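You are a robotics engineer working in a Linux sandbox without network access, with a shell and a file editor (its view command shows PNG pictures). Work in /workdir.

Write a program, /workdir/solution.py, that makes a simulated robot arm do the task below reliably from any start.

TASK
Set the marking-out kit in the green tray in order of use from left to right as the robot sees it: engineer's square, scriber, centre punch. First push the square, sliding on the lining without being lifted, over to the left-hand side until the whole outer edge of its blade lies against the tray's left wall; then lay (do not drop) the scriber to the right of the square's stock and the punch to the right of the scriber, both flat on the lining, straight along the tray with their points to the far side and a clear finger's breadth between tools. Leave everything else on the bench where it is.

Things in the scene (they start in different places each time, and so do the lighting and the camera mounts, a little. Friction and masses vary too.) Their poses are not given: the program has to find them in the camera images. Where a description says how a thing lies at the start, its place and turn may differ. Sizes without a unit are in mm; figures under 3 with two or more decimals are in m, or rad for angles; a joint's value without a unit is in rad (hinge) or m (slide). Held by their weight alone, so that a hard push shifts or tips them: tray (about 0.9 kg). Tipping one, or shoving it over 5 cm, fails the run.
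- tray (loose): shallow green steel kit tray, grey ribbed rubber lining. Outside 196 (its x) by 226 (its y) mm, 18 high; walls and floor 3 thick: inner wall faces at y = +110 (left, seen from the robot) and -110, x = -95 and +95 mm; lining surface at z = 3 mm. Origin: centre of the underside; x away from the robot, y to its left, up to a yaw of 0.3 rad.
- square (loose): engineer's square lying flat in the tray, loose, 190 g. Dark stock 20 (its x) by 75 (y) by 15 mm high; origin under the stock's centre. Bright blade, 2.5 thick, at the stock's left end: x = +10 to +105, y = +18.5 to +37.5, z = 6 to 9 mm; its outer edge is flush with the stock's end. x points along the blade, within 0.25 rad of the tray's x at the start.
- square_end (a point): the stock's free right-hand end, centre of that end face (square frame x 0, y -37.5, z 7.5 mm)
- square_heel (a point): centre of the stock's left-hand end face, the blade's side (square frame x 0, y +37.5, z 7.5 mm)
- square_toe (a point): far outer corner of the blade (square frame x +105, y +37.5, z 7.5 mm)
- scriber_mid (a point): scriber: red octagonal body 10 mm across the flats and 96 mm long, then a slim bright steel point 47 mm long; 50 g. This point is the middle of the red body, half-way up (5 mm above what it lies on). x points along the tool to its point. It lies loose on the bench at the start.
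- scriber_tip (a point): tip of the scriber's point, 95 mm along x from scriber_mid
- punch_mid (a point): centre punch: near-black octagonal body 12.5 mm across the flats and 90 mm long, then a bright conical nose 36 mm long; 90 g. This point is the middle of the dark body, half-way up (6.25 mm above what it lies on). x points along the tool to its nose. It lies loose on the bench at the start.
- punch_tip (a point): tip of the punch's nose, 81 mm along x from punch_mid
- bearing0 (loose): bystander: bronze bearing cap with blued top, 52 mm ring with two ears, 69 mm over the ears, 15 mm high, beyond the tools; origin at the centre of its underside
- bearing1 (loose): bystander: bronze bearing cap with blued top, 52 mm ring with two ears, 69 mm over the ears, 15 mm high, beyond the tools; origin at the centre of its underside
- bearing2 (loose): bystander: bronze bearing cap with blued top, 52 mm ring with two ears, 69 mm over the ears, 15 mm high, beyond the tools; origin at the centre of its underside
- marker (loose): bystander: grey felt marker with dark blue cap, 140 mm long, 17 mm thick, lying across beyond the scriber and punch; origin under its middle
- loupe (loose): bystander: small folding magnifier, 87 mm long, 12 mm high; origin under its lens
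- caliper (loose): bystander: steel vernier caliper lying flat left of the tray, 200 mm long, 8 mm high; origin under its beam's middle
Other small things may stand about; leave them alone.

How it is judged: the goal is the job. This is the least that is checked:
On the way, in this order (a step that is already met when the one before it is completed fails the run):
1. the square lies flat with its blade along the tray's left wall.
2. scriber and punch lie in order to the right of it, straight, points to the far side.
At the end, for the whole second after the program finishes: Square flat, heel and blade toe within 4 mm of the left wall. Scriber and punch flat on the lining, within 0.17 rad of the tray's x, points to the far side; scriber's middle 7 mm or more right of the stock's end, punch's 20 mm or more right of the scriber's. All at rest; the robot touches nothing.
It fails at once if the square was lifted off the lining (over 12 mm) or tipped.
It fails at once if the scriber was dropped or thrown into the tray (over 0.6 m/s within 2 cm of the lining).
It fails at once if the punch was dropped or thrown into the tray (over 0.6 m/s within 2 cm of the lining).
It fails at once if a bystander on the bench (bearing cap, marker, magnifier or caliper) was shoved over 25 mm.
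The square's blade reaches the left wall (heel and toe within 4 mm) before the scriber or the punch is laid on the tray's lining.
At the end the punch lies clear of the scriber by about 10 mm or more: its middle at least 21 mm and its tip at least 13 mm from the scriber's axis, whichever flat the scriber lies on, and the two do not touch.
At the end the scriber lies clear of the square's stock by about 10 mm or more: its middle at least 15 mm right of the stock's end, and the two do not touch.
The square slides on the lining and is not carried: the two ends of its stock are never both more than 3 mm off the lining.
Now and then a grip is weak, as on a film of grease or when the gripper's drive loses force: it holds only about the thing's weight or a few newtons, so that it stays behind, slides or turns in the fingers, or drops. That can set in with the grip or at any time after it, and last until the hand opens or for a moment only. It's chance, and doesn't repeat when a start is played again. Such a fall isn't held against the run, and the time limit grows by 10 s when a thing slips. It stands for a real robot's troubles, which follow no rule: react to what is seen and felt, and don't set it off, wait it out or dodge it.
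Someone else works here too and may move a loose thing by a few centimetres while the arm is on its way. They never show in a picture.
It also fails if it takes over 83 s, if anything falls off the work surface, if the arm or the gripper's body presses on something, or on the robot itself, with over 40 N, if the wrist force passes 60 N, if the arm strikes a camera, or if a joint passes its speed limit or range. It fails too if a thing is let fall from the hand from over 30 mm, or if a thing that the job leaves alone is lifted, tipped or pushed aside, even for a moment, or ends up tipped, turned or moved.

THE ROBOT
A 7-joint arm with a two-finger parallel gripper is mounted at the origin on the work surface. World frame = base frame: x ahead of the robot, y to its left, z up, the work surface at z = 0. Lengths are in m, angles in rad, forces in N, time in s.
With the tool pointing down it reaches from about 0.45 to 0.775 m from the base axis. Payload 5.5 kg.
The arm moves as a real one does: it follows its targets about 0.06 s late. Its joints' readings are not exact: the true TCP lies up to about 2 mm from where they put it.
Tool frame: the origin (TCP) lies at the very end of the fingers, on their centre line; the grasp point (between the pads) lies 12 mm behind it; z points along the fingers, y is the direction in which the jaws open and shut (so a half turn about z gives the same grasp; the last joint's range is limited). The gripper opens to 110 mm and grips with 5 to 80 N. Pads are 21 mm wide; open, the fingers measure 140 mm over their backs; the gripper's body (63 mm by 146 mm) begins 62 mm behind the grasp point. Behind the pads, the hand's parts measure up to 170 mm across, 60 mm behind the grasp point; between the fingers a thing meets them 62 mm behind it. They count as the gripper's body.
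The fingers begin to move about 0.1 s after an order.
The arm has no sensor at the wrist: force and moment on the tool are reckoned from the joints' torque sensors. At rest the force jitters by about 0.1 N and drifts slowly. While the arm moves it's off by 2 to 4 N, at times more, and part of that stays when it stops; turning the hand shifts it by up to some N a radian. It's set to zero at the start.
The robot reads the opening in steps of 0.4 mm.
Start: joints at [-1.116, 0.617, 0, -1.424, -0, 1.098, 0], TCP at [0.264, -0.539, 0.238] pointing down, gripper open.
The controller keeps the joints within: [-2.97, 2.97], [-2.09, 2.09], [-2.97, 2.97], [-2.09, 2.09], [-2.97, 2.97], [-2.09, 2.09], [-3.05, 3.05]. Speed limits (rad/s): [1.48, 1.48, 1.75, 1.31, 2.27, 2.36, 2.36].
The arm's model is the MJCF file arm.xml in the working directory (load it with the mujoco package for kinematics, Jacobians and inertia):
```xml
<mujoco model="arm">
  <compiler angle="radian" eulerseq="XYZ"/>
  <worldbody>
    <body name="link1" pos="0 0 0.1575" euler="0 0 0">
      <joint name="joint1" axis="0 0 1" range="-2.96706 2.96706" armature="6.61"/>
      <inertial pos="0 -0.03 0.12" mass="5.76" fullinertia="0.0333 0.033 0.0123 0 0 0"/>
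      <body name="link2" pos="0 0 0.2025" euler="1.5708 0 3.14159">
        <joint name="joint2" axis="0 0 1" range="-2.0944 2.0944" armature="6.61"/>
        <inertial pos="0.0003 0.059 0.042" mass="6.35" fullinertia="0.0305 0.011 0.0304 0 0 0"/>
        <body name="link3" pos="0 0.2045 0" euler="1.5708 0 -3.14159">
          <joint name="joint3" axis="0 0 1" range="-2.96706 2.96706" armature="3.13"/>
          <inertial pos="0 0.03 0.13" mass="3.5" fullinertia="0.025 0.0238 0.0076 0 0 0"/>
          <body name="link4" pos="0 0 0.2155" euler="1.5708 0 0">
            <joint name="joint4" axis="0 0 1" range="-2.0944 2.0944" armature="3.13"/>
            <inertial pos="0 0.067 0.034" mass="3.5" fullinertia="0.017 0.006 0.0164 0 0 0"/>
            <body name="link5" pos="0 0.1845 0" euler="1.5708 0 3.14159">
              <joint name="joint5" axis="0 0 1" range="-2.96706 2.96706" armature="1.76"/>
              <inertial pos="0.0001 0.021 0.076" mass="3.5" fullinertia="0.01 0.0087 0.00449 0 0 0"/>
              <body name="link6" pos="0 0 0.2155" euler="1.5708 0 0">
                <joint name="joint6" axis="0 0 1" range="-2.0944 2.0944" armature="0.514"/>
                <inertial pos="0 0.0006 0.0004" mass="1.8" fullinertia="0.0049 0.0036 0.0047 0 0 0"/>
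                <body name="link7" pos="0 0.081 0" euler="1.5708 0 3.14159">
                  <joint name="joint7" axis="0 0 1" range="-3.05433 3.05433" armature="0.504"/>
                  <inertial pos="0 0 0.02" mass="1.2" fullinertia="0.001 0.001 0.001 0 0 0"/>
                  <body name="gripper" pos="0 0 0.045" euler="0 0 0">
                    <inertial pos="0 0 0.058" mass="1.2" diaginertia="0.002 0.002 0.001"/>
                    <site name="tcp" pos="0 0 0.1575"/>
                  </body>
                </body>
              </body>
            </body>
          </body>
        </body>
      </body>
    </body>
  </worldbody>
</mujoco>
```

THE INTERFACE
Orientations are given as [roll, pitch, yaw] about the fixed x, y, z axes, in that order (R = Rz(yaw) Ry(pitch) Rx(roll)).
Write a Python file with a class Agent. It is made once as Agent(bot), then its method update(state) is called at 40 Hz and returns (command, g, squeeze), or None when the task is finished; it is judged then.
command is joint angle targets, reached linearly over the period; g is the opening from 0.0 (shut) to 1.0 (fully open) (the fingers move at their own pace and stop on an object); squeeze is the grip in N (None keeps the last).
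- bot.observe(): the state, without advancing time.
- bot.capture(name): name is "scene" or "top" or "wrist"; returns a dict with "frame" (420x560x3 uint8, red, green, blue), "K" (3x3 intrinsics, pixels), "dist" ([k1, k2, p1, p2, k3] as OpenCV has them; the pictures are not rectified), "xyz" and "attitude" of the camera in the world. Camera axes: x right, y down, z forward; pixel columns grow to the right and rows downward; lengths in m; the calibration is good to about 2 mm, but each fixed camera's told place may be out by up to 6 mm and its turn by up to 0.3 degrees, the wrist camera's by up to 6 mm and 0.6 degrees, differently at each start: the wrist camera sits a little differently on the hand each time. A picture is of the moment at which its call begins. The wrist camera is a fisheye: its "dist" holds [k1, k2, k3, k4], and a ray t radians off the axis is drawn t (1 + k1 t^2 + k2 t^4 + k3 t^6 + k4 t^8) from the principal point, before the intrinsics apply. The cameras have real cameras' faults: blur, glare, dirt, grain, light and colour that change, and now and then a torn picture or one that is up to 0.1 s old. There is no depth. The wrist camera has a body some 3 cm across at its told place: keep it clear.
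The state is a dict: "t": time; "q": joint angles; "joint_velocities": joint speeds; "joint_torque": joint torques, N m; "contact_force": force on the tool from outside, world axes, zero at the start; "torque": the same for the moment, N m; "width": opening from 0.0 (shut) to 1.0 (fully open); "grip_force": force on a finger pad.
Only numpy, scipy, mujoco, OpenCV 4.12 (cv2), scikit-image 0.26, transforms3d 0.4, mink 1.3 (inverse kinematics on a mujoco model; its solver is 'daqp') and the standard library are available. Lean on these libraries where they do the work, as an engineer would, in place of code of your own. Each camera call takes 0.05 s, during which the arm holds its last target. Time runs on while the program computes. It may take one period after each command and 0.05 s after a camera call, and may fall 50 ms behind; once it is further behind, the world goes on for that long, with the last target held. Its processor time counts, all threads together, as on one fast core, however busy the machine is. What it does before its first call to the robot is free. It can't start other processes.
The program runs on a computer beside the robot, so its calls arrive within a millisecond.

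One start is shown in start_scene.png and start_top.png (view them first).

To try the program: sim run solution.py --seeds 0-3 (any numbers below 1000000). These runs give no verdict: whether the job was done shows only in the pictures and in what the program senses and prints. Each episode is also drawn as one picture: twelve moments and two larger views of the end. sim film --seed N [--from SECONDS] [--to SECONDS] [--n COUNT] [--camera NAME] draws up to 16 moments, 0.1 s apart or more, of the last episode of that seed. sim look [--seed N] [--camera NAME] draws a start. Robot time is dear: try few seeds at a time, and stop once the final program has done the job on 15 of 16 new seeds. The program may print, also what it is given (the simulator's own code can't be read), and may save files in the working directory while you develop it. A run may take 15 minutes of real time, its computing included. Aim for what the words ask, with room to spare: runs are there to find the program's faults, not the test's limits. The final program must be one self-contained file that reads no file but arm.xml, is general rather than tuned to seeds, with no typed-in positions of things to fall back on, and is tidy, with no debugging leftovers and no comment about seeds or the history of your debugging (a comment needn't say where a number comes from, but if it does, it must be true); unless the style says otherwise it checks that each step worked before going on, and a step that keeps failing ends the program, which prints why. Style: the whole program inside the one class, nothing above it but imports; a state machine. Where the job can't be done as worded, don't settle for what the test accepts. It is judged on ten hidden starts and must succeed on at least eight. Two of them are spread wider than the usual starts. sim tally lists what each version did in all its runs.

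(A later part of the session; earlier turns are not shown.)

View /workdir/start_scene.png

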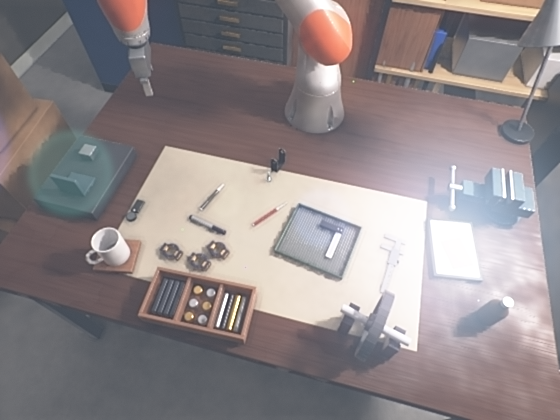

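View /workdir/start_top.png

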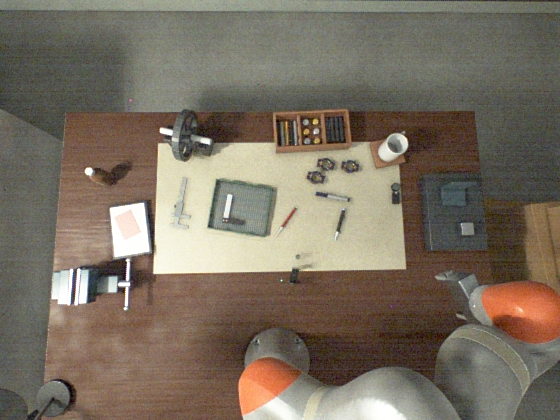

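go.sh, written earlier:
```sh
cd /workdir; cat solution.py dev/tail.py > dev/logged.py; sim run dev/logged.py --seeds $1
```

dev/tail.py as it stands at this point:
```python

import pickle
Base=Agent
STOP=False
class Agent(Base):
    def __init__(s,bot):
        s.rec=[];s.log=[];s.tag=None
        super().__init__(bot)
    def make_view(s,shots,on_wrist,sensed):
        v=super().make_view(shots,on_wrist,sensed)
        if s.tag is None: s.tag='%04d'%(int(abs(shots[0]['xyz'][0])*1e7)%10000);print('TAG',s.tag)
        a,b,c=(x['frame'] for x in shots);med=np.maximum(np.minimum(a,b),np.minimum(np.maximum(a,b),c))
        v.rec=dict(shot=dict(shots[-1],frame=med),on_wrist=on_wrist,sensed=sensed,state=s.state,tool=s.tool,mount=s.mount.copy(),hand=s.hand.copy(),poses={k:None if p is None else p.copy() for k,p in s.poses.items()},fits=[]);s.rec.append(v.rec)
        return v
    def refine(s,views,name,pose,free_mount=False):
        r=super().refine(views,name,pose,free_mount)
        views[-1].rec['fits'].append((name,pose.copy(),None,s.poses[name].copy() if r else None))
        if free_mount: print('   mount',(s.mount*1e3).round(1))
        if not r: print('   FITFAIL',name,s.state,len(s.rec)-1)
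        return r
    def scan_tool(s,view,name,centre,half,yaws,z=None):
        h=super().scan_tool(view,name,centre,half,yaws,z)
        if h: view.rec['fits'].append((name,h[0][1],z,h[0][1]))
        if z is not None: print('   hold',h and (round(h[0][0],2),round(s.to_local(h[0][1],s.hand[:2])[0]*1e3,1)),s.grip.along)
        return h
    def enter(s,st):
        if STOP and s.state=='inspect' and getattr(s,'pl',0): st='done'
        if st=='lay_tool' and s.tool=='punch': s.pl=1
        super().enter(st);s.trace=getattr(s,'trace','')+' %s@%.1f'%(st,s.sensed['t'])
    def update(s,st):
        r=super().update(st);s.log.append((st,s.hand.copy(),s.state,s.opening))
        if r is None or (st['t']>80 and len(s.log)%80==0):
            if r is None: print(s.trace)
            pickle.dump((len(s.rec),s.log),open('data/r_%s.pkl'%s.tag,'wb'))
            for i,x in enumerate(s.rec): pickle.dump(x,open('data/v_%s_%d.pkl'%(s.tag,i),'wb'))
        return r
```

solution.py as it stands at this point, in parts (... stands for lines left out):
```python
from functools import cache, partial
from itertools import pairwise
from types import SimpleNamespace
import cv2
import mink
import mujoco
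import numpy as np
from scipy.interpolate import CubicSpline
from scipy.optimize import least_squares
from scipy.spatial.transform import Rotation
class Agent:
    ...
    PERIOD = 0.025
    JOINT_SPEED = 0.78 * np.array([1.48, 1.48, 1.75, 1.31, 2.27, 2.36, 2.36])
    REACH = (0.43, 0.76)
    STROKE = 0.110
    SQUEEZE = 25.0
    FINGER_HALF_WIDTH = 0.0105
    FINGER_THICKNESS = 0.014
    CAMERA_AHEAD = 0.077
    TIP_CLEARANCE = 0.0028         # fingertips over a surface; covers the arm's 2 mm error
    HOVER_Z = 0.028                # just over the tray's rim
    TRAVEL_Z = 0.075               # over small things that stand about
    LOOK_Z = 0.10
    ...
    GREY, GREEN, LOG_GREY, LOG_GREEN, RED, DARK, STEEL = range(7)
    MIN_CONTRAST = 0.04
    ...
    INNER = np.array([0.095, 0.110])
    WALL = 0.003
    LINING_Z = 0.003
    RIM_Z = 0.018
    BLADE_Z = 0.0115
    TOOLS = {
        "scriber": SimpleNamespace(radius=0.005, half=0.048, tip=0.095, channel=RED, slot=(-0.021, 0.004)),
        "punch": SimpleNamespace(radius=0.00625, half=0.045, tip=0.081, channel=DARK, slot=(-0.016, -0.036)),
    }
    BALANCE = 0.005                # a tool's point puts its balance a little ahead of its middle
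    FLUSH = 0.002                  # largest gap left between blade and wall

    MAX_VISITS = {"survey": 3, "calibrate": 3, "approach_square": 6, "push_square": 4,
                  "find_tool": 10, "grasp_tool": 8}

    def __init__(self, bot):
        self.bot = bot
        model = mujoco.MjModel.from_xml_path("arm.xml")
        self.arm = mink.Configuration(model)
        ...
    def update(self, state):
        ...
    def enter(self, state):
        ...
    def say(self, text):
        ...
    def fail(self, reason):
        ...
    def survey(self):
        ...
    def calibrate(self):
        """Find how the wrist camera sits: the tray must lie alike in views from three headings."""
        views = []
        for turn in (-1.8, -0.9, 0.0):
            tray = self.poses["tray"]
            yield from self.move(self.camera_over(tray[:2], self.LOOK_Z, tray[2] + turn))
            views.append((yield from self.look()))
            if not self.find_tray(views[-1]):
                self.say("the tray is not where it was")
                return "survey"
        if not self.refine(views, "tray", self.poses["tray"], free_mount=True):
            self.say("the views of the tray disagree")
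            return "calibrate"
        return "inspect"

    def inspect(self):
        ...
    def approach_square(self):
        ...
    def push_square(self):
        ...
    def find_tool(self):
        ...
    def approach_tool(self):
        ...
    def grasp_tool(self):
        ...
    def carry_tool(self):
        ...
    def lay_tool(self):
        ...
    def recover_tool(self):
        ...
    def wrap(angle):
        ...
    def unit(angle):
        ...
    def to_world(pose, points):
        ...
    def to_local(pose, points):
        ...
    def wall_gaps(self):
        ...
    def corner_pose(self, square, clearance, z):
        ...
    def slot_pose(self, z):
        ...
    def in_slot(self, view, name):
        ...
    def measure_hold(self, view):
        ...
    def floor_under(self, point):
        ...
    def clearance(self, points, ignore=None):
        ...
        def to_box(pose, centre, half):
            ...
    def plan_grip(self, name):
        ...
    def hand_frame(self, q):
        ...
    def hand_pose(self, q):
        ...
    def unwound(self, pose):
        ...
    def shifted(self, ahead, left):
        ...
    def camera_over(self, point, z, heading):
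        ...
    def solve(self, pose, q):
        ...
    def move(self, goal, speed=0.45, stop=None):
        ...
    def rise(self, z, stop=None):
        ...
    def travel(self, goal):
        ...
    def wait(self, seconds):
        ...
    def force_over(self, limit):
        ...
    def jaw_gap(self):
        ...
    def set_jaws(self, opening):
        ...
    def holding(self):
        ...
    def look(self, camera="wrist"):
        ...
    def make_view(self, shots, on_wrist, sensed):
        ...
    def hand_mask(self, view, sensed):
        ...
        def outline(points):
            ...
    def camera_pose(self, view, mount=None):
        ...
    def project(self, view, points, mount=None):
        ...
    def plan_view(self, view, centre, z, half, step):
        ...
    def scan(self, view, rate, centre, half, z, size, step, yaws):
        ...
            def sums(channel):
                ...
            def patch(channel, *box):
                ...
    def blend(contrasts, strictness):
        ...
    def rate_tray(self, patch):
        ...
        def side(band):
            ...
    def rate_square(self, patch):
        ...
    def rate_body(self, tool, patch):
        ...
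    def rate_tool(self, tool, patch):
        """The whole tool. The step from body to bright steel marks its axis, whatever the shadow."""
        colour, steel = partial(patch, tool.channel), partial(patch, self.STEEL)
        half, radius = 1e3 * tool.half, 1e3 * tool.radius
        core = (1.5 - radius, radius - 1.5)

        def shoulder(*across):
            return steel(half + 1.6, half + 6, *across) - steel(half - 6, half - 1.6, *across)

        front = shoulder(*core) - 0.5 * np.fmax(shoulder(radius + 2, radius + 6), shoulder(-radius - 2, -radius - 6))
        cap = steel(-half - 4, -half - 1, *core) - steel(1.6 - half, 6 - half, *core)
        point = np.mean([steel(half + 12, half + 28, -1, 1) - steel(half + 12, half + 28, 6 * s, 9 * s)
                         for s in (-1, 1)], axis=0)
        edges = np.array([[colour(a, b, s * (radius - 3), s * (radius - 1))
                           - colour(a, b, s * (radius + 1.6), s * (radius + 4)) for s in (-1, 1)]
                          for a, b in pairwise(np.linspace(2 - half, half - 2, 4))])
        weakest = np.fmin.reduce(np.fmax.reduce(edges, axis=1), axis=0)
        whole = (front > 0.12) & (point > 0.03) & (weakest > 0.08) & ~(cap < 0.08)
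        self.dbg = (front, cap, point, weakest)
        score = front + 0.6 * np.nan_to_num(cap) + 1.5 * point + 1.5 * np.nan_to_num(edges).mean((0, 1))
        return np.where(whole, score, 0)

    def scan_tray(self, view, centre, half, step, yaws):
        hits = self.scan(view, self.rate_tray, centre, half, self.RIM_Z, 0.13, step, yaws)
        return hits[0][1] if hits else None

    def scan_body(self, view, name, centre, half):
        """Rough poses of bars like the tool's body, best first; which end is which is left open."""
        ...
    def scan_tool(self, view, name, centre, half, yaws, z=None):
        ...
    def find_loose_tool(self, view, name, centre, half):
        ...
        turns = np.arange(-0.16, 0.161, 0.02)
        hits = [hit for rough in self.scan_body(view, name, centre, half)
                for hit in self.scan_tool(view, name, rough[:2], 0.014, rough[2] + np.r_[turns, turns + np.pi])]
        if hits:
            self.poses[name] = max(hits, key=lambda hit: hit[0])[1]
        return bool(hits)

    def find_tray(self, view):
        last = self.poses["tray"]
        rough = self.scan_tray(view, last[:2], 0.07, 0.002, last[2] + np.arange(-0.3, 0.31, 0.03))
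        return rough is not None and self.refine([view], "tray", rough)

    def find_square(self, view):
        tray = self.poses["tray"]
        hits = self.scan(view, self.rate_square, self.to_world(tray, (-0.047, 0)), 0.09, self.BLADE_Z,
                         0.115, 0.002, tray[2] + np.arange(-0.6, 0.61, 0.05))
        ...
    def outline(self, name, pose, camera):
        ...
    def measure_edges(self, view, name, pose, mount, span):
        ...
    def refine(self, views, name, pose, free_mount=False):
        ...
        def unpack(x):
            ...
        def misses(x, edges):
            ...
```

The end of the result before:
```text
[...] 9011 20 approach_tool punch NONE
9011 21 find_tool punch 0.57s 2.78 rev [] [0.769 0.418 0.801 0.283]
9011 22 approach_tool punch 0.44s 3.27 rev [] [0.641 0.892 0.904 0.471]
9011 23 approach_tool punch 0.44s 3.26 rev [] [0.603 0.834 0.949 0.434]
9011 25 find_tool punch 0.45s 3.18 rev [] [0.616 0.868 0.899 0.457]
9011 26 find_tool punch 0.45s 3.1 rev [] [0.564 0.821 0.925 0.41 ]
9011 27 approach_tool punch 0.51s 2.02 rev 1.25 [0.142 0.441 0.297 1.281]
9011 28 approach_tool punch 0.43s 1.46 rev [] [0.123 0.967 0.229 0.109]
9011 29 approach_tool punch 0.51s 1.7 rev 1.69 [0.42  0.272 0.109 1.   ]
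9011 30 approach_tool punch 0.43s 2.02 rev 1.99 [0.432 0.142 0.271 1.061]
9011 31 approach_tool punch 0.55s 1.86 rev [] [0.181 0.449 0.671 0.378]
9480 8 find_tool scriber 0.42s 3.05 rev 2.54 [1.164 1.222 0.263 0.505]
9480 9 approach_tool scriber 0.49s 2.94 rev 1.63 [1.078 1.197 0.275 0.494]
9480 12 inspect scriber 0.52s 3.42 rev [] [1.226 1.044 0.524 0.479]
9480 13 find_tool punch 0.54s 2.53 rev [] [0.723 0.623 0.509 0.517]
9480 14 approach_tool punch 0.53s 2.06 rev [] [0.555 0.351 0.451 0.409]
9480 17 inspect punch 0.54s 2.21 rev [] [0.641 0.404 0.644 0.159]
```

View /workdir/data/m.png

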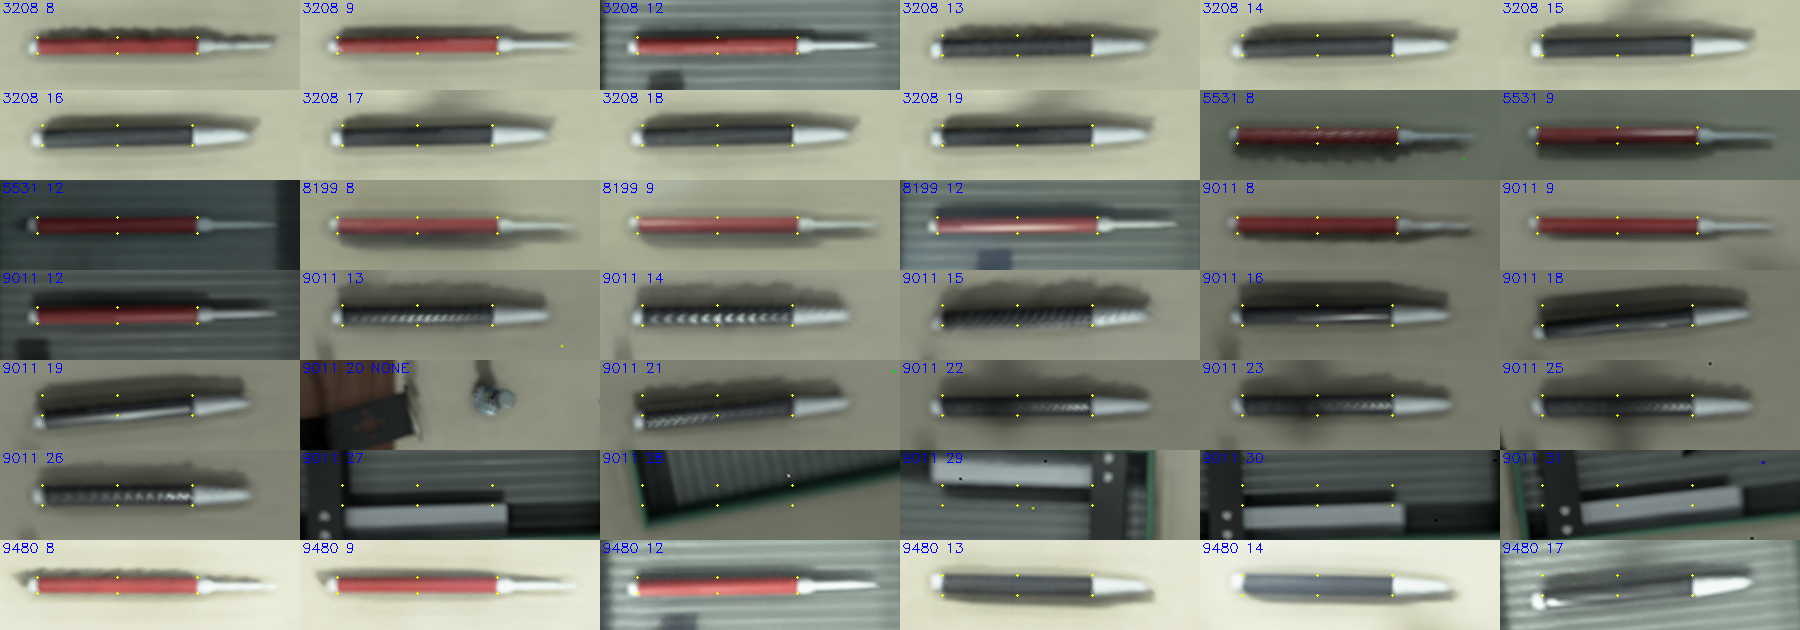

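```bash
cd /workdir; python - <<'E'
s=open('solution.py').read()
a=s.index("        cap = steel(");b=s.index("    def scan_tray")
s=s[:a]+'''        cap = steel(-half - 4, -half - 1, -3, 3) - np.array(
            [steel(1.6 - half, 6 - half, *core), steel(-half - 11, -half - 8, *core)]
            + [steel(-half - 4, -half - 1, 7 * s, 10 * s) for s in (-1, 1)])
        point = np.array([[steel(half + a, half + b, -1, 1) - steel(half + a, half + b, y * s, (y + 3) * s)
                           for s in (-1, 1)] for a, b, y in ((8, 19, 7), (20, 31, 5))])
        edges = np.array([[colour(a, b, s * (radius - 3), s * (radius - 1))
                           - colour(a, b, s * (radius + 1.6), s * (radius + 4)) for s in (-1, 1)]
                          for a, b in pairwise(np.linspace(2 - half, half - 2, 4))])
        weakest = np.fmin.reduce(np.fmax.reduce(edges, axis=1), axis=0)
        whole = (front > 0.2) & (point.mean((0, 1)) > 0.03) & (weakest > 0.0) & ~(cap[0] < 0.05)
        self.dbg = (front, cap.mean(0), cap.min(0), point.mean((0, 1)), point.min((0, 1)), weakest)
        score = (front + 2 * self.blend(cap, 0.5) + 2 * self.blend(point.reshape(4, *front.shape), 0.5)
                 + np.nan_to_num(edges).mean((0, 1)))
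        return np.where(whole, score, 0)

'''+s[b:]
open('solution.py','w').write(s)
E
python dev/t3.py
```

View /workdir/data/m.png

```text
3208 8 find_tool scriber 0.40s 3.57 rev 1.87 [1.492 0.566 0.256 0.417 0.276 0.54 ]
3208 9 approach_tool scriber 0.59s 3.56 rev 1.43 [1.393 0.516 0.239 0.523 0.355 0.539]
3208 12 inspect scriber 0.55s 4.07 rev 2.08 [1.389 0.599 0.331 0.651 0.475 0.706]
3208 13 find_tool punch 0.46s 3.31 rev 1.46 [0.757 0.563 0.428 0.666 0.422 0.524]
3208 14 approach_tool punch 0.56s 3.13 rev 1.37 [0.743 0.477 0.317 0.713 0.487 0.477]
3208 15 find_tool punch 0.55s 3.49 rev 1.44 [0.802 0.568 0.416 0.684 0.459 0.593]
3208 16 approach_tool punch 0.58s 3.24 rev 1.37 [0.723 0.496 0.356 0.707 0.494 0.488]
3208 17 find_tool punch 0.51s 3.51 rev 1.52 [0.797 0.588 0.43  0.675 0.461 0.573]
3208 18 approach_tool punch 0.51s 3.27 rev 1.44 [0.758 0.527 0.373 0.709 0.505 0.453]
3208 19 find_tool punch 0.48s 3.49 rev 1.49 [0.775 0.577 0.425 0.671 0.471 0.565]
5531 8 find_tool scriber 0.53s 3.92 rev 1.98 [1.437 0.66  0.318 0.633 0.349 0.66 ]
5531 9 approach_tool scriber 0.65s 3.59 rev 1.93 [1.193 0.575 0.255 0.637 0.389 0.641]
5531 12 inspect scriber 0.58s 4.41 rev [] [1.638 0.702 0.342 0.478 0.448 0.8  ]
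8199 8 find_tool scriber 0.46s 2.95 rev 1.1 [1.111 0.444 0.255 0.436 0.272 0.451]
8199 9 approach_tool scriber 0.40s 2.85 rev 1.03 [1.138 0.366 0.221 0.451 0.276 0.445]
8199 12 inspect scriber 0.41s 2.94 rev [] [1.015 0.425 0.161 0.548 0.395 0.402]
9011 8 find_tool scriber 0.54s 3.65 rev 2.03 [1.558 0.488 0.175 0.497 0.306 0.646]
9011 9 approach_tool scriber 0.47s 3.73 rev 1.73 [1.587 0.525 0.243 0.424 0.323 0.624]
9011 12 inspect scriber 0.51s 4.57 rev 2.63 [1.287 0.835 0.425 0.815 0.526 0.789]
9011 13 find_tool punch 0.55s 3.49 rev 1.63 [0.725 0.617 0.381 0.814 0.546 0.548]
9011 14 find_tool punch 0.53s 3.28 rev 1.34 [0.582 0.645 0.459 0.729 0.551 0.324]
9011 15 find_tool punch 0.44s 2.79 rev 1.23 [0.631 0.353 0.128 0.79  0.468 0.43 ]
9011 16 approach_tool punch 0.61s 3.51 rev 1.68 [0.612 0.59  0.39  0.943 0.613 0.322]
9011 18 find_tool punch 0.55s 3.4 rev 1.49 [0.668 0.594 0.386 0.906 0.552 0.296]
9011 19 find_tool punch 0.56s 3.22 rev 1.45 [0.528 0.633 0.4   0.852 0.561 0.269]
9011 20 approach_tool punch 0.60s 0.67 rev [] [ 0.597 -0.001 -0.035  0.041 -0.009  0.095]
9011 21 find_tool punch 0.57s 3.48 rev 1.29 [0.703 0.709 0.487 0.776 0.549 0.264]
9011 22 approach_tool punch 0.58s 3.82 rev 2.01 [0.569 0.654 0.483 0.911 0.713 0.438]
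9011 23 approach_tool punch 0.54s 3.75 rev 1.89 [0.603 0.589 0.414 0.926 0.728 0.434]
9011 25 find_tool punch 0.55s 3.69 rev 1.87 [0.589 0.607 0.441 0.887 0.713 0.448]
9011 26 find_tool punch 0.64s 3.64 rev 1.73 [0.564 0.602 0.427 0.904 0.708 0.41 ]
9011 27 approach_tool punch 0.59s 1.79 rev 1.24 [ 0.401  0.79   0.192  0.086 -0.026  0.296]
9011 28 approach_tool punch 0.57s 0.58 rev [] [ 0.206  0.278 -0.043  0.153 -0.112  0.048]
9011 29 approach_tool punch 0.50s 1.09 rev 0.84 [ 0.293  0.059 -0.056  0.188 -0.03   0.81 ]
9011 30 approach_tool punch 0.57s 1.66 rev 1.01 [ 0.214  0.791  0.235  0.06  -0.025  0.506]
9011 31 approach_tool punch 0.58s 1.67 rev [] [0.317 0.322 0.132 0.567 0.003 0.123]
9480 8 find_tool scriber 0.48s 2.9 rev 2.0 [1.164 0.553 0.163 0.274 0.243 0.505]
9480 9 approach_tool scriber 0.58s 2.78 rev 1.94 [1.078 0.531 0.167 0.286 0.227 0.494]
9480 12 inspect scriber 0.60s 3.35 rev 1.23 [1.211 0.482 0.248 0.497 0.359 0.587]
9480 13 find_tool punch 0.55s 2.62 rev 1.19 [0.713 0.431 0.297 0.505 0.288 0.485]
9480 14 approach_tool punch 0.59s 2.05 rev [] [0.549 0.22  0.146 0.432 0.282 0.434]
9480 17 inspect punch 0.59s 2.49 rev [] [0.617 0.372 0.325 0.644 0.45  0.124]
```

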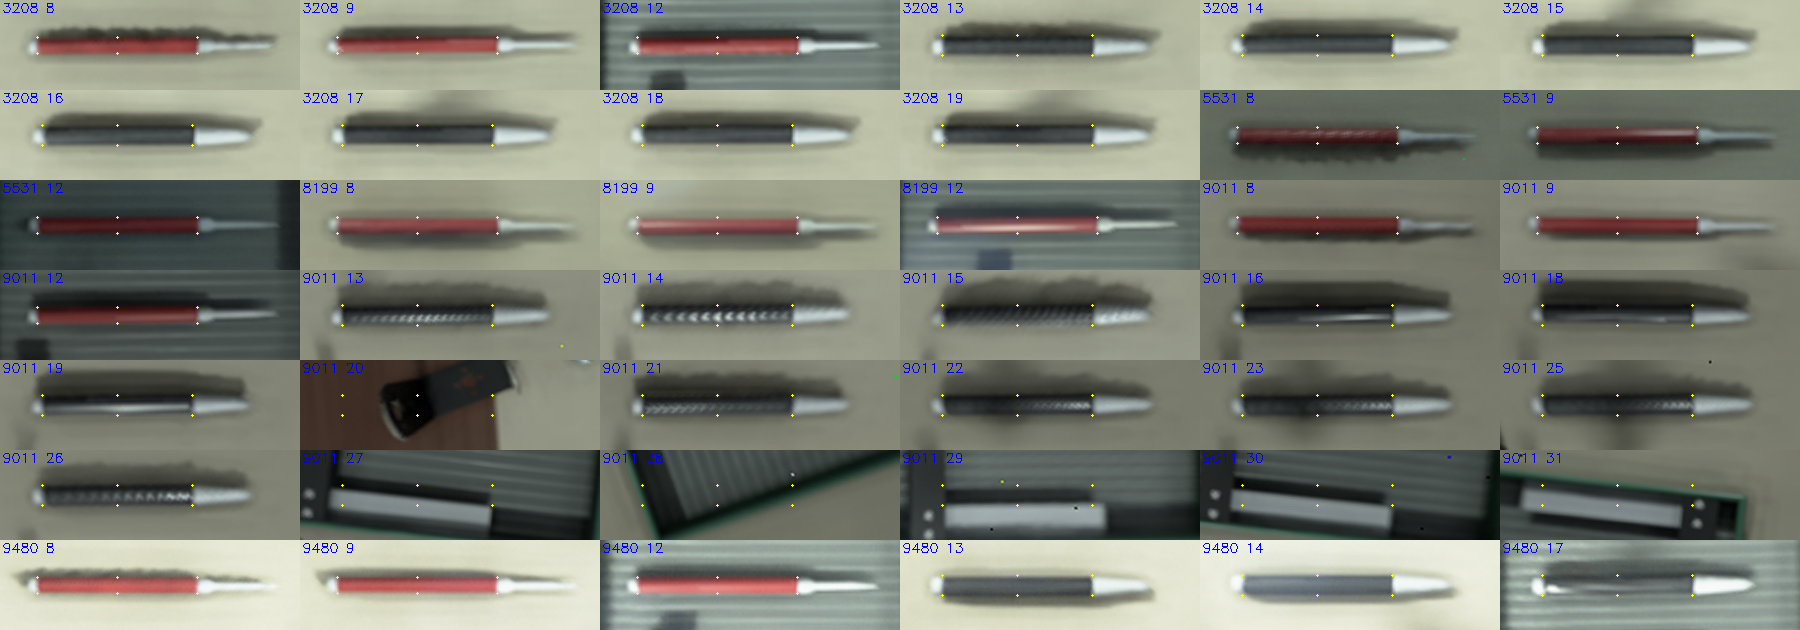

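```bash
cd /workdir; python - <<'E'
s=open('solution.py').read()
def rep(a,b):
    global s
    assert a in s,a
    s=s.replace(a,b)
rep('''        whole = (front > 0.2) & (point.mean((0, 1)) > 0.03) & (weakest > 0.0) & ~(cap[0] < 0.05)
''','''        redness = patch(self.RED, 0, half - 2, *core) - patch(self.RED, half + 2, half + 8, -2, 2)
        whole = ((front > 0.2) & (point.min((0, 1)) > 0.06) & (weakest > 0) & ~(cap[0] < 0.05)
                 & ((redness > 0.2) == (tool.channel == self.RED)))
''')
rep("point.min((0, 1)), weakest)","point.min((0, 1)), weakest, redness)")
open('solution.py','w').write(s)
E
python dev/t3.py | awk '{print $1,$2,$4,$6,$8,$(NF-1),$NF}' | column -c 200; bash dev/go.sh 3-6
```

```text
seed 3: ran (43.08 s, 1.48 s of it while the program computed)
  peaks (forces smoothed over 0.04 s; joint_speed as a share of its limit): {'wrist_N': 7.58, 'joint_speed': 0.78}; upsets: ['scriber was moved 25 mm at 1.0 s']
  printed:
    TAG 9011
       mount [ 0.7 -0.4  2.1  2.2  5.8  0.6]
      6.2 s  heel and toe are 86.3 and 103.9 mm from the wall
     14.3 s  heel and toe are 0.9 and 0.8 mm from the wall
       hold (np.float32(2.84), np.float64(5.0)) 0.0050000000000000044
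     28.9 s  heel and toe are 0.9 and 0.8 mm from the wall
     28.9 s  the scriber is off its place by 1.0, 1.0 mm, -0.013 rad
       hold (np.float32(2.35), np.float64(5.0)) 0.0050000000000000044
     41.4 s  heel and toe are 0.9 and 0.9 mm from the wall
     41.4 s  the scriber is off its place by 1.0, 0.9 mm, -0.014 rad
     41.4 s  the punch is off its place by 0.3, -0.1 mm, 0.006 rad
     41.4 s  the kit is set out
     calibrate@0.2 inspect@5.5 approach_square@6.2 push_square@8.1 inspect@13.0 find_tool@14.3 approach_tool@16.3 grasp_tool@18.9 carry_tool@22.1 lay_tool@24.8 inspect@27.6 find_tool@28.9 approach_tool@30.4 grasp_tool@31.9 carry_tool@35.0 lay_tool@37.1 inspect@40.0 done@41.4
seed 4: ran (20.11 s, 0.93 s of it while the program computed)
  peaks (forces smoothed over 0.04 s; joint_speed as a share of its limit): {'wrist_N': 3.3, 'joint_speed': 0.66}
  printed:
    TAG 1013
       FITFAIL tray calibrate 1
      3.5 s  the tray is not where it was
       FITFAIL tray calibrate 3
      9.6 s  the tray is not where it was
       FITFAIL tray calibrate 5
     15.7 s  the tray is not where it was
     18.6 s  giving up: the step calibrate keeps failing
     calibrate@0.2 survey@3.5 calibrate@6.3 survey@9.6 calibrate@12.4 survey@15.7 calibrate@18.6
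seed 5: ran (19.6 s, 1.07 s of it while the program computed)
  peaks (forces smoothed over 0.04 s; joint_speed as a share of its limit): {'wrist_N': 3.68, 'joint_speed': 0.76}
  printed:
    TAG 3227
       FITFAIL tray calibrate 2
      4.1 s  the tray is not where it was
       FITFAIL tray calibrate 4
      9.3 s  the tray is not where it was
       FITFAIL tray calibrate 7
     15.7 s  the tray is not where it was
     18.0 s  giving up: the step calibrate keeps failing
     calibrate@0.2 survey@4.1 calibrate@6.5 survey@9.3 calibrate@11.6 survey@15.7 calibrate@18.0
seed 6: ran (16.15 s, 1.15 s of it while the program computed)
  peaks (forces smoothed over 0.04 s; joint_speed as a share of its limit): {'wrist_N': 3.67, 'joint_speed': 0.66}
  printed:
    TAG 1970
       FITFAIL tray calibrate 1
      2.8 s  the tray is not where it was
       FITFAIL tray calibrate 3
      7.6 s  the tray is not where it was
       FITFAIL tray calibrate 5
     12.4 s  the tray is not where it was
     14.5 s  giving up: the step calibrate keeps failing
     calibrate@0.2 survey@2.8 calibrate@4.9 survey@7.6 calibrate@9.7 survey@12.4 calibrate@14.5
seed 3 drawn, picture: /workdir/pics/film_15_3.png
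seed 4 drawn, picture: /workdir/pics/film_15_4.png
seed 5 drawn, picture: /workdir/pics/film_15_5.png
seed 6 drawn, picture: /workdir/pics/film_15_6.png
4 run
bash: column: command not found
```

```bash
cd /workdir; python dev/t3.py 9480 8199 5531 3208| awk '{print $1,$2,$4,$6,$8,$(NF-1),$NF}' | paste - - -; python dev/show.py 1013 1; cp data/m.png data/m1.png; python dev/show.py 3227 2; cp data/m.png data/m2.png;  python dev/show.py 1970 1; python -c "
import cv2,numpy as np;cv2.imwrite('data/m.png',np.hstack([cv2.imread('data/'+f) for f in ('m1.png','m2.png','m.png')]))"
```

View /workdir/data/m.png

```text
9480 8 scriber 2.9 [] 0.54 ]	9480 9 scriber 2.78 [] 0.494 0.523]	9480 12 scriber 3.35 [] 0.587 0.553]
9480 13 punch 2.62 [] 0.485 -0.018]	9480 14 punch 2.05 [] 0.434 -0.046]	9480 17 punch 2.49 [] 0.124 -0.038]
8199 8 scriber 2.95 [] 0.451 0.518]	8199 9 scriber 2.85 [] 0.445 0.507]	8199 12 scriber 2.94 [] 0.402 0.395]
5531 8 scriber 3.92 [] 0.66 0.559]	5531 9 scriber 3.59 [] 0.641 0.537]	5531 12 scriber 4.41 [] 0.8 0.757]
3208 8 scriber 3.57 [] 0.67 ]	3208 9 scriber 3.56 [] 0.61 ]	3208 12 scriber 4.07 [] 0.706 0.592]
3208 13 punch 3.31 [] 0.524 0.012]	3208 14 punch 3.13 [] 0.477 -0.001]	3208 15 punch 3.49 [] 0.593 -0.001]
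3208 16 punch 3.24 [] 0.488 0.003]	3208 17 punch 3.51 [] 0.573 0.002]	3208 18 punch 3.27 [] 0.453 0.001]
3208 19 punch 3.49 [] 0.565 0.003]
```

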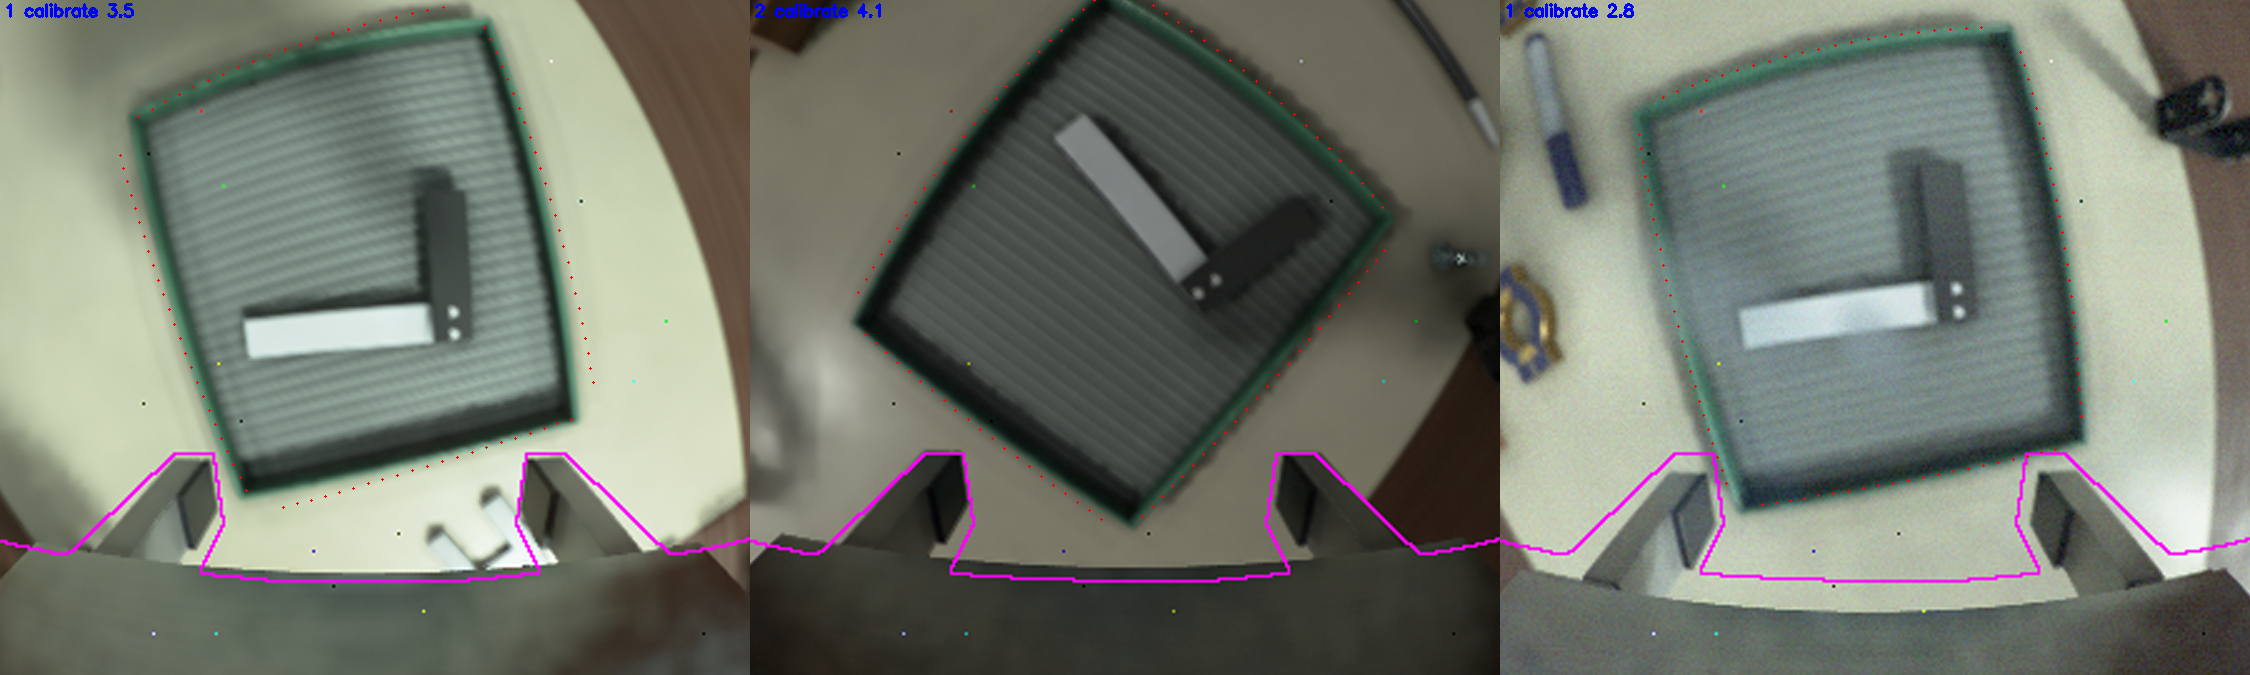

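```bash
cd /workdir; python - <<'E'
s=open('solution.py').read()
def rep(a,b):
    global s
    assert a in s,a
    s=s.replace(a,b)
rep('''            if not self.find_tray(views[-1]):
                self.say("the tray is not where it was")
                return "survey"
''','''            self.poses["tray"] = self.rough_tray(views[-1])
            if self.poses["tray"] is None:
                self.say("the tray is not where it was")
                return "survey"
''')
rep('''            self.say("the views of the tray disagree")
            return "calibrate"
''','''            self.say("the views of the tray disagree")
            return "calibrate" if self.visits["calibrate"] % 2 else "survey"
''')
rep('''    def find_tray(self, view):
        last = self.poses["tray"]
        rough = self.scan_tray(view, last[:2], 0.07, 0.002, last[2] + np.arange(-0.3, 0.31, 0.03))
''','''    def rough_tray(self, view):
        last = self.poses["tray"]
        return self.scan_tray(view, last[:2], 0.07, 0.002, last[2] + np.arange(-0.3, 0.31, 0.03))

    def find_tray(self, view):
        rough = self.rough_tray(view)
''')
rep('"calibrate": 3','"calibrate": 4')
open('solution.py','w').write(s)
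s=open('dev/tail.py').read()
rep("h and (round(h[0][0],2),round(s.to_local(h[0][1],s.hand[:2])[0]*1e3,1)),s.grip.along","h and '%.2f %.1f'%(h[0][0],s.to_local(h[0][1],s.hand[:2])[0]*1e3),round(s.grip.along,3)")
open('dev/tail.py','w').write(s)
E
bash dev/go.sh 4-9
```

```text
seed 4: ran (45.22 s, 1.77 s of it while the program computed)
  peaks (forces smoothed over 0.04 s; joint_speed as a share of its limit): {'wrist_N': 3.71, 'joint_speed': 0.78}
  printed:
    TAG 1013
       mount [ 2.1  2.  -4.6  1.2  0.9  0.8]
      7.0 s  heel and toe are 57.0 and 73.8 mm from the wall
     14.6 s  heel and toe are 1.0 and 1.0 mm from the wall
       hold 2.49 5.0 0.005
     29.3 s  heel and toe are 1.0 and 1.0 mm from the wall
     29.3 s  the scriber is off its place by 0.0, 0.0 mm, 0.000 rad
       hold 2.08 5.0 0.005
     43.6 s  heel and toe are 1.0 and 1.0 mm from the wall
     43.6 s  the scriber is off its place by 0.0, 0.0 mm, 0.000 rad
     43.6 s  the punch is off its place by -0.3, -1.1 mm, 0.020 rad
     43.6 s  the kit is set out
     calibrate@0.2 inspect@6.2 approach_square@7.0 push_square@8.9 inspect@13.4 find_tool@14.6 approach_tool@16.4 grasp_tool@19.2 carry_tool@22.1 lay_tool@25.0 inspect@28.0 find_tool@29.3 approach_tool@31.3 grasp_tool@33.3 carry_tool@36.4 lay_tool@39.3 inspect@42.3 done@43.6
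seed 5: ran (45.23 s, 1.77 s of it while the program computed)
  peaks (forces smoothed over 0.04 s; joint_speed as a share of its limit): {'wrist_N': 10.75, 'joint_speed': 0.78}
  printed:
    TAG 3227
       mount [-0.3  4.1 -1.5 -1.4  0.6  0.1]
      6.2 s  heel and toe are 114.8 and 138.4 mm from the wall
     14.8 s  heel and toe are 0.9 and 1.1 mm from the wall
       hold 3.40 5.0 0.005
     29.9 s  heel and toe are 0.8 and 0.9 mm from the wall
     29.9 s  the scriber is off its place by 1.0, 1.0 mm, -0.014 rad
       hold 2.54 5.0 0.005
     43.6 s  heel and toe are 0.9 and 1.0 mm from the wall
     43.6 s  the scriber is off its place by 1.0, 1.0 mm, -0.014 rad
     43.6 s  the punch is off its place by 0.5, 0.4 mm, 0.006 rad
     43.6 s  the kit is set out
     calibrate@0.2 inspect@5.4 approach_square@6.2 push_square@8.1 inspect@13.5 find_tool@14.8 approach_tool@16.9 grasp_tool@19.7 carry_tool@22.6 lay_tool@25.6 inspect@28.6 find_tool@29.9 approach_tool@31.6 grasp_tool@33.4 carry_tool@36.5 lay_tool@39.6 inspect@42.3 done@43.6
seed 6: ran (42.67 s, 1.49 s of it while the program computed)
  peaks (forces smoothed over 0.04 s; joint_speed as a share of its limit): {'wrist_N': 11.8, 'joint_speed': 0.78}
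  printed:
    TAG 1970
       mount [ 0.2 -1.3  4.   2.8  1.7  0.3]
      6.1 s  heel and toe are 76.1 and 85.5 mm from the wall
     14.2 s  heel and toe are 0.1 and 1.4 mm from the wall
       hold 1.57 6.0 0.005
     27.8 s  heel and toe are 0.3 and 1.7 mm from the wall
     27.8 s  the scriber is off its place by 1.0, -0.9 mm, 0.004 rad
       hold 1.23 6.0 0.005
     41.0 s  heel and toe are -0.0 and 1.7 mm from the wall
     41.0 s  the scriber is off its place by 2.0, 0.1 mm, 0.006 rad
     41.0 s  the punch is off its place by 1.3, 0.2 mm, -0.013 rad
     41.0 s  the kit is set out
     calibrate@0.2 inspect@5.3 approach_square@6.1 push_square@8.0 inspect@12.9 find_tool@14.2 approach_tool@15.9 grasp_tool@17.5 carry_tool@20.4 lay_tool@23.5 inspect@26.5 find_tool@27.8 approach_tool@29.6 grasp_tool@31.6 carry_tool@34.8 lay_tool@36.8 inspect@39.7 done@41.0
seed 7: ran (45.71 s, 1.73 s of it while the program computed)
  peaks (forces smoothed over 0.04 s; joint_speed as a share of its limit): {'wrist_N': 10.42, 'joint_speed': 0.78}
  printed:
    TAG 6484
       mount [ 4.3  0.4  0.8  6.9 -2.5 -0.4]
      6.4 s  heel and toe are 67.8 and 51.1 mm from the wall
     15.6 s  heel and toe are 0.8 and 0.6 mm from the wall
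       hold 2.43 4.0 0.005
     29.1 s  heel and toe are 0.8 and 0.7 mm from the wall
     29.1 s  the scriber is off its place by 0.0, -0.0 mm, -0.003 rad
       hold 2.12 4.0 0.005
     44.1 s  heel and toe are 0.8 and 0.8 mm from the wall
     44.1 s  the scriber is off its place by -0.0, -0.0 mm, -0.003 rad
     44.1 s  the punch is off its place by 0.2, 0.0 mm, -0.003 rad
     44.1 s  the kit is set out
     calibrate@0.2 inspect@5.6 approach_square@6.4 push_square@8.3 inspect@14.3 find_tool@15.6 approach_tool@17.6 grasp_tool@19.1 carry_tool@22.2 lay_tool@24.9 inspect@27.8 find_tool@29.1 approach_tool@31.3 grasp_tool@33.7 carry_tool@36.9 lay_tool@39.8 inspect@42.8 done@44.1
seed 8: ran (44.33 s, 1.26 s of it while the program computed)
  peaks (forces smoothed over 0.04 s; joint_speed as a share of its limit): {'wrist_N': 10.76, 'joint_speed': 0.78}; upsets: ['scriber was moved 16 mm at 15.6 s']
  printed:
    TAG 8693
       mount [ 3.7 -1.6  0.4  1.8 -3.3 -0.6]
      6.5 s  heel and toe are 98.7 and 105.1 mm from the wall
     14.7 s  heel and toe are 0.8 and 1.0 mm from the wall
       hold 2.70 5.0 0.005
     28.2 s  heel and toe are 0.8 and 0.8 mm from the wall
     28.2 s  the scriber is off its place by 0.0, 1.1 mm, -0.012 rad
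       hold 2.13 6.0 0.005
     42.7 s  heel and toe are 0.9 and 0.7 mm from the wall
     42.7 s  the scriber is off its place by 0.0, 1.1 mm, -0.012 rad
     42.7 s  the punch is off its place by 1.3, 1.1 mm, -0.012 rad
     42.7 s  the kit is set out
     calibrate@0.2 inspect@5.8 approach_square@6.5 push_square@8.4 inspect@13.4 find_tool@14.7 approach_tool@16.7 grasp_tool@18.1 carry_tool@21.2 lay_tool@24.1 inspect@26.9 find_tool@28.2 approach_tool@29.9 grasp_tool@32.6 carry_tool@35.8 lay_tool@38.5 inspect@41.4 done@42.7
seed 9: ran (48.03 s, 1.56 s of it while the program computed)
  peaks (forces smoothed over 0.04 s; joint_speed as a share of its limit): {'wrist_N': 9.46, 'joint_speed': 0.78}; upsets: ['scriber was moved 22 mm at 14.6 s']
  printed:
    TAG 8079
       mount [-1.3 -1.5  1.7 -5.5  1.6 -0.1]
      6.3 s  heel and toe are 67.0 and 45.3 mm from the wall
     13.9 s  heel and toe are 1.1 and 0.9 mm from the wall
       hold 2.49 6.0 0.005
     26.8 s  heel and toe are 0.9 and 1.2 mm from the wall
     26.8 s  the scriber is off its place by 1.0, 0.0 mm, 0.005 rad
     34.4 s  the punch slipped out of the fingers
       hold 1.96 5.0 0.005
     46.5 s  heel and toe are 1.0 and 0.9 mm from the wall
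     46.5 s  the scriber is off its place by 1.0, 0.0 mm, 0.005 rad
     46.5 s  the punch is off its place by 0.1, 0.0 mm, 0.005 rad
     46.5 s  the kit is set out
     calibrate@0.2 inspect@5.5 approach_square@6.3 push_square@8.2 inspect@12.6 find_tool@13.9 approach_tool@15.7 grasp_tool@16.6 carry_tool@19.7 lay_tool@22.5 inspect@25.5 find_tool@26.8 approach_tool@28.6 grasp_tool@30.1 carry_tool@33.2 recover_tool@34.4 find_tool@34.4 approach_tool@35.7 grasp_tool@37.0 carry_tool@40.1 lay_tool@42.3 inspect@45.2 done@46.5
seed 4 drawn, picture: /workdir/pics/film_21_4.png
seed 5 drawn, picture: /workdir/pics/film_21_5.png
seed 6 drawn, picture: /workdir/pics/film_21_6.png
seed 7 drawn, picture: /workdir/pics/film_21_7.png
seed 8 drawn, picture: /workdir/pics/film_21_8.png
seed 9 drawn, picture: /workdir/pics/film_21_9.png
6 run
```

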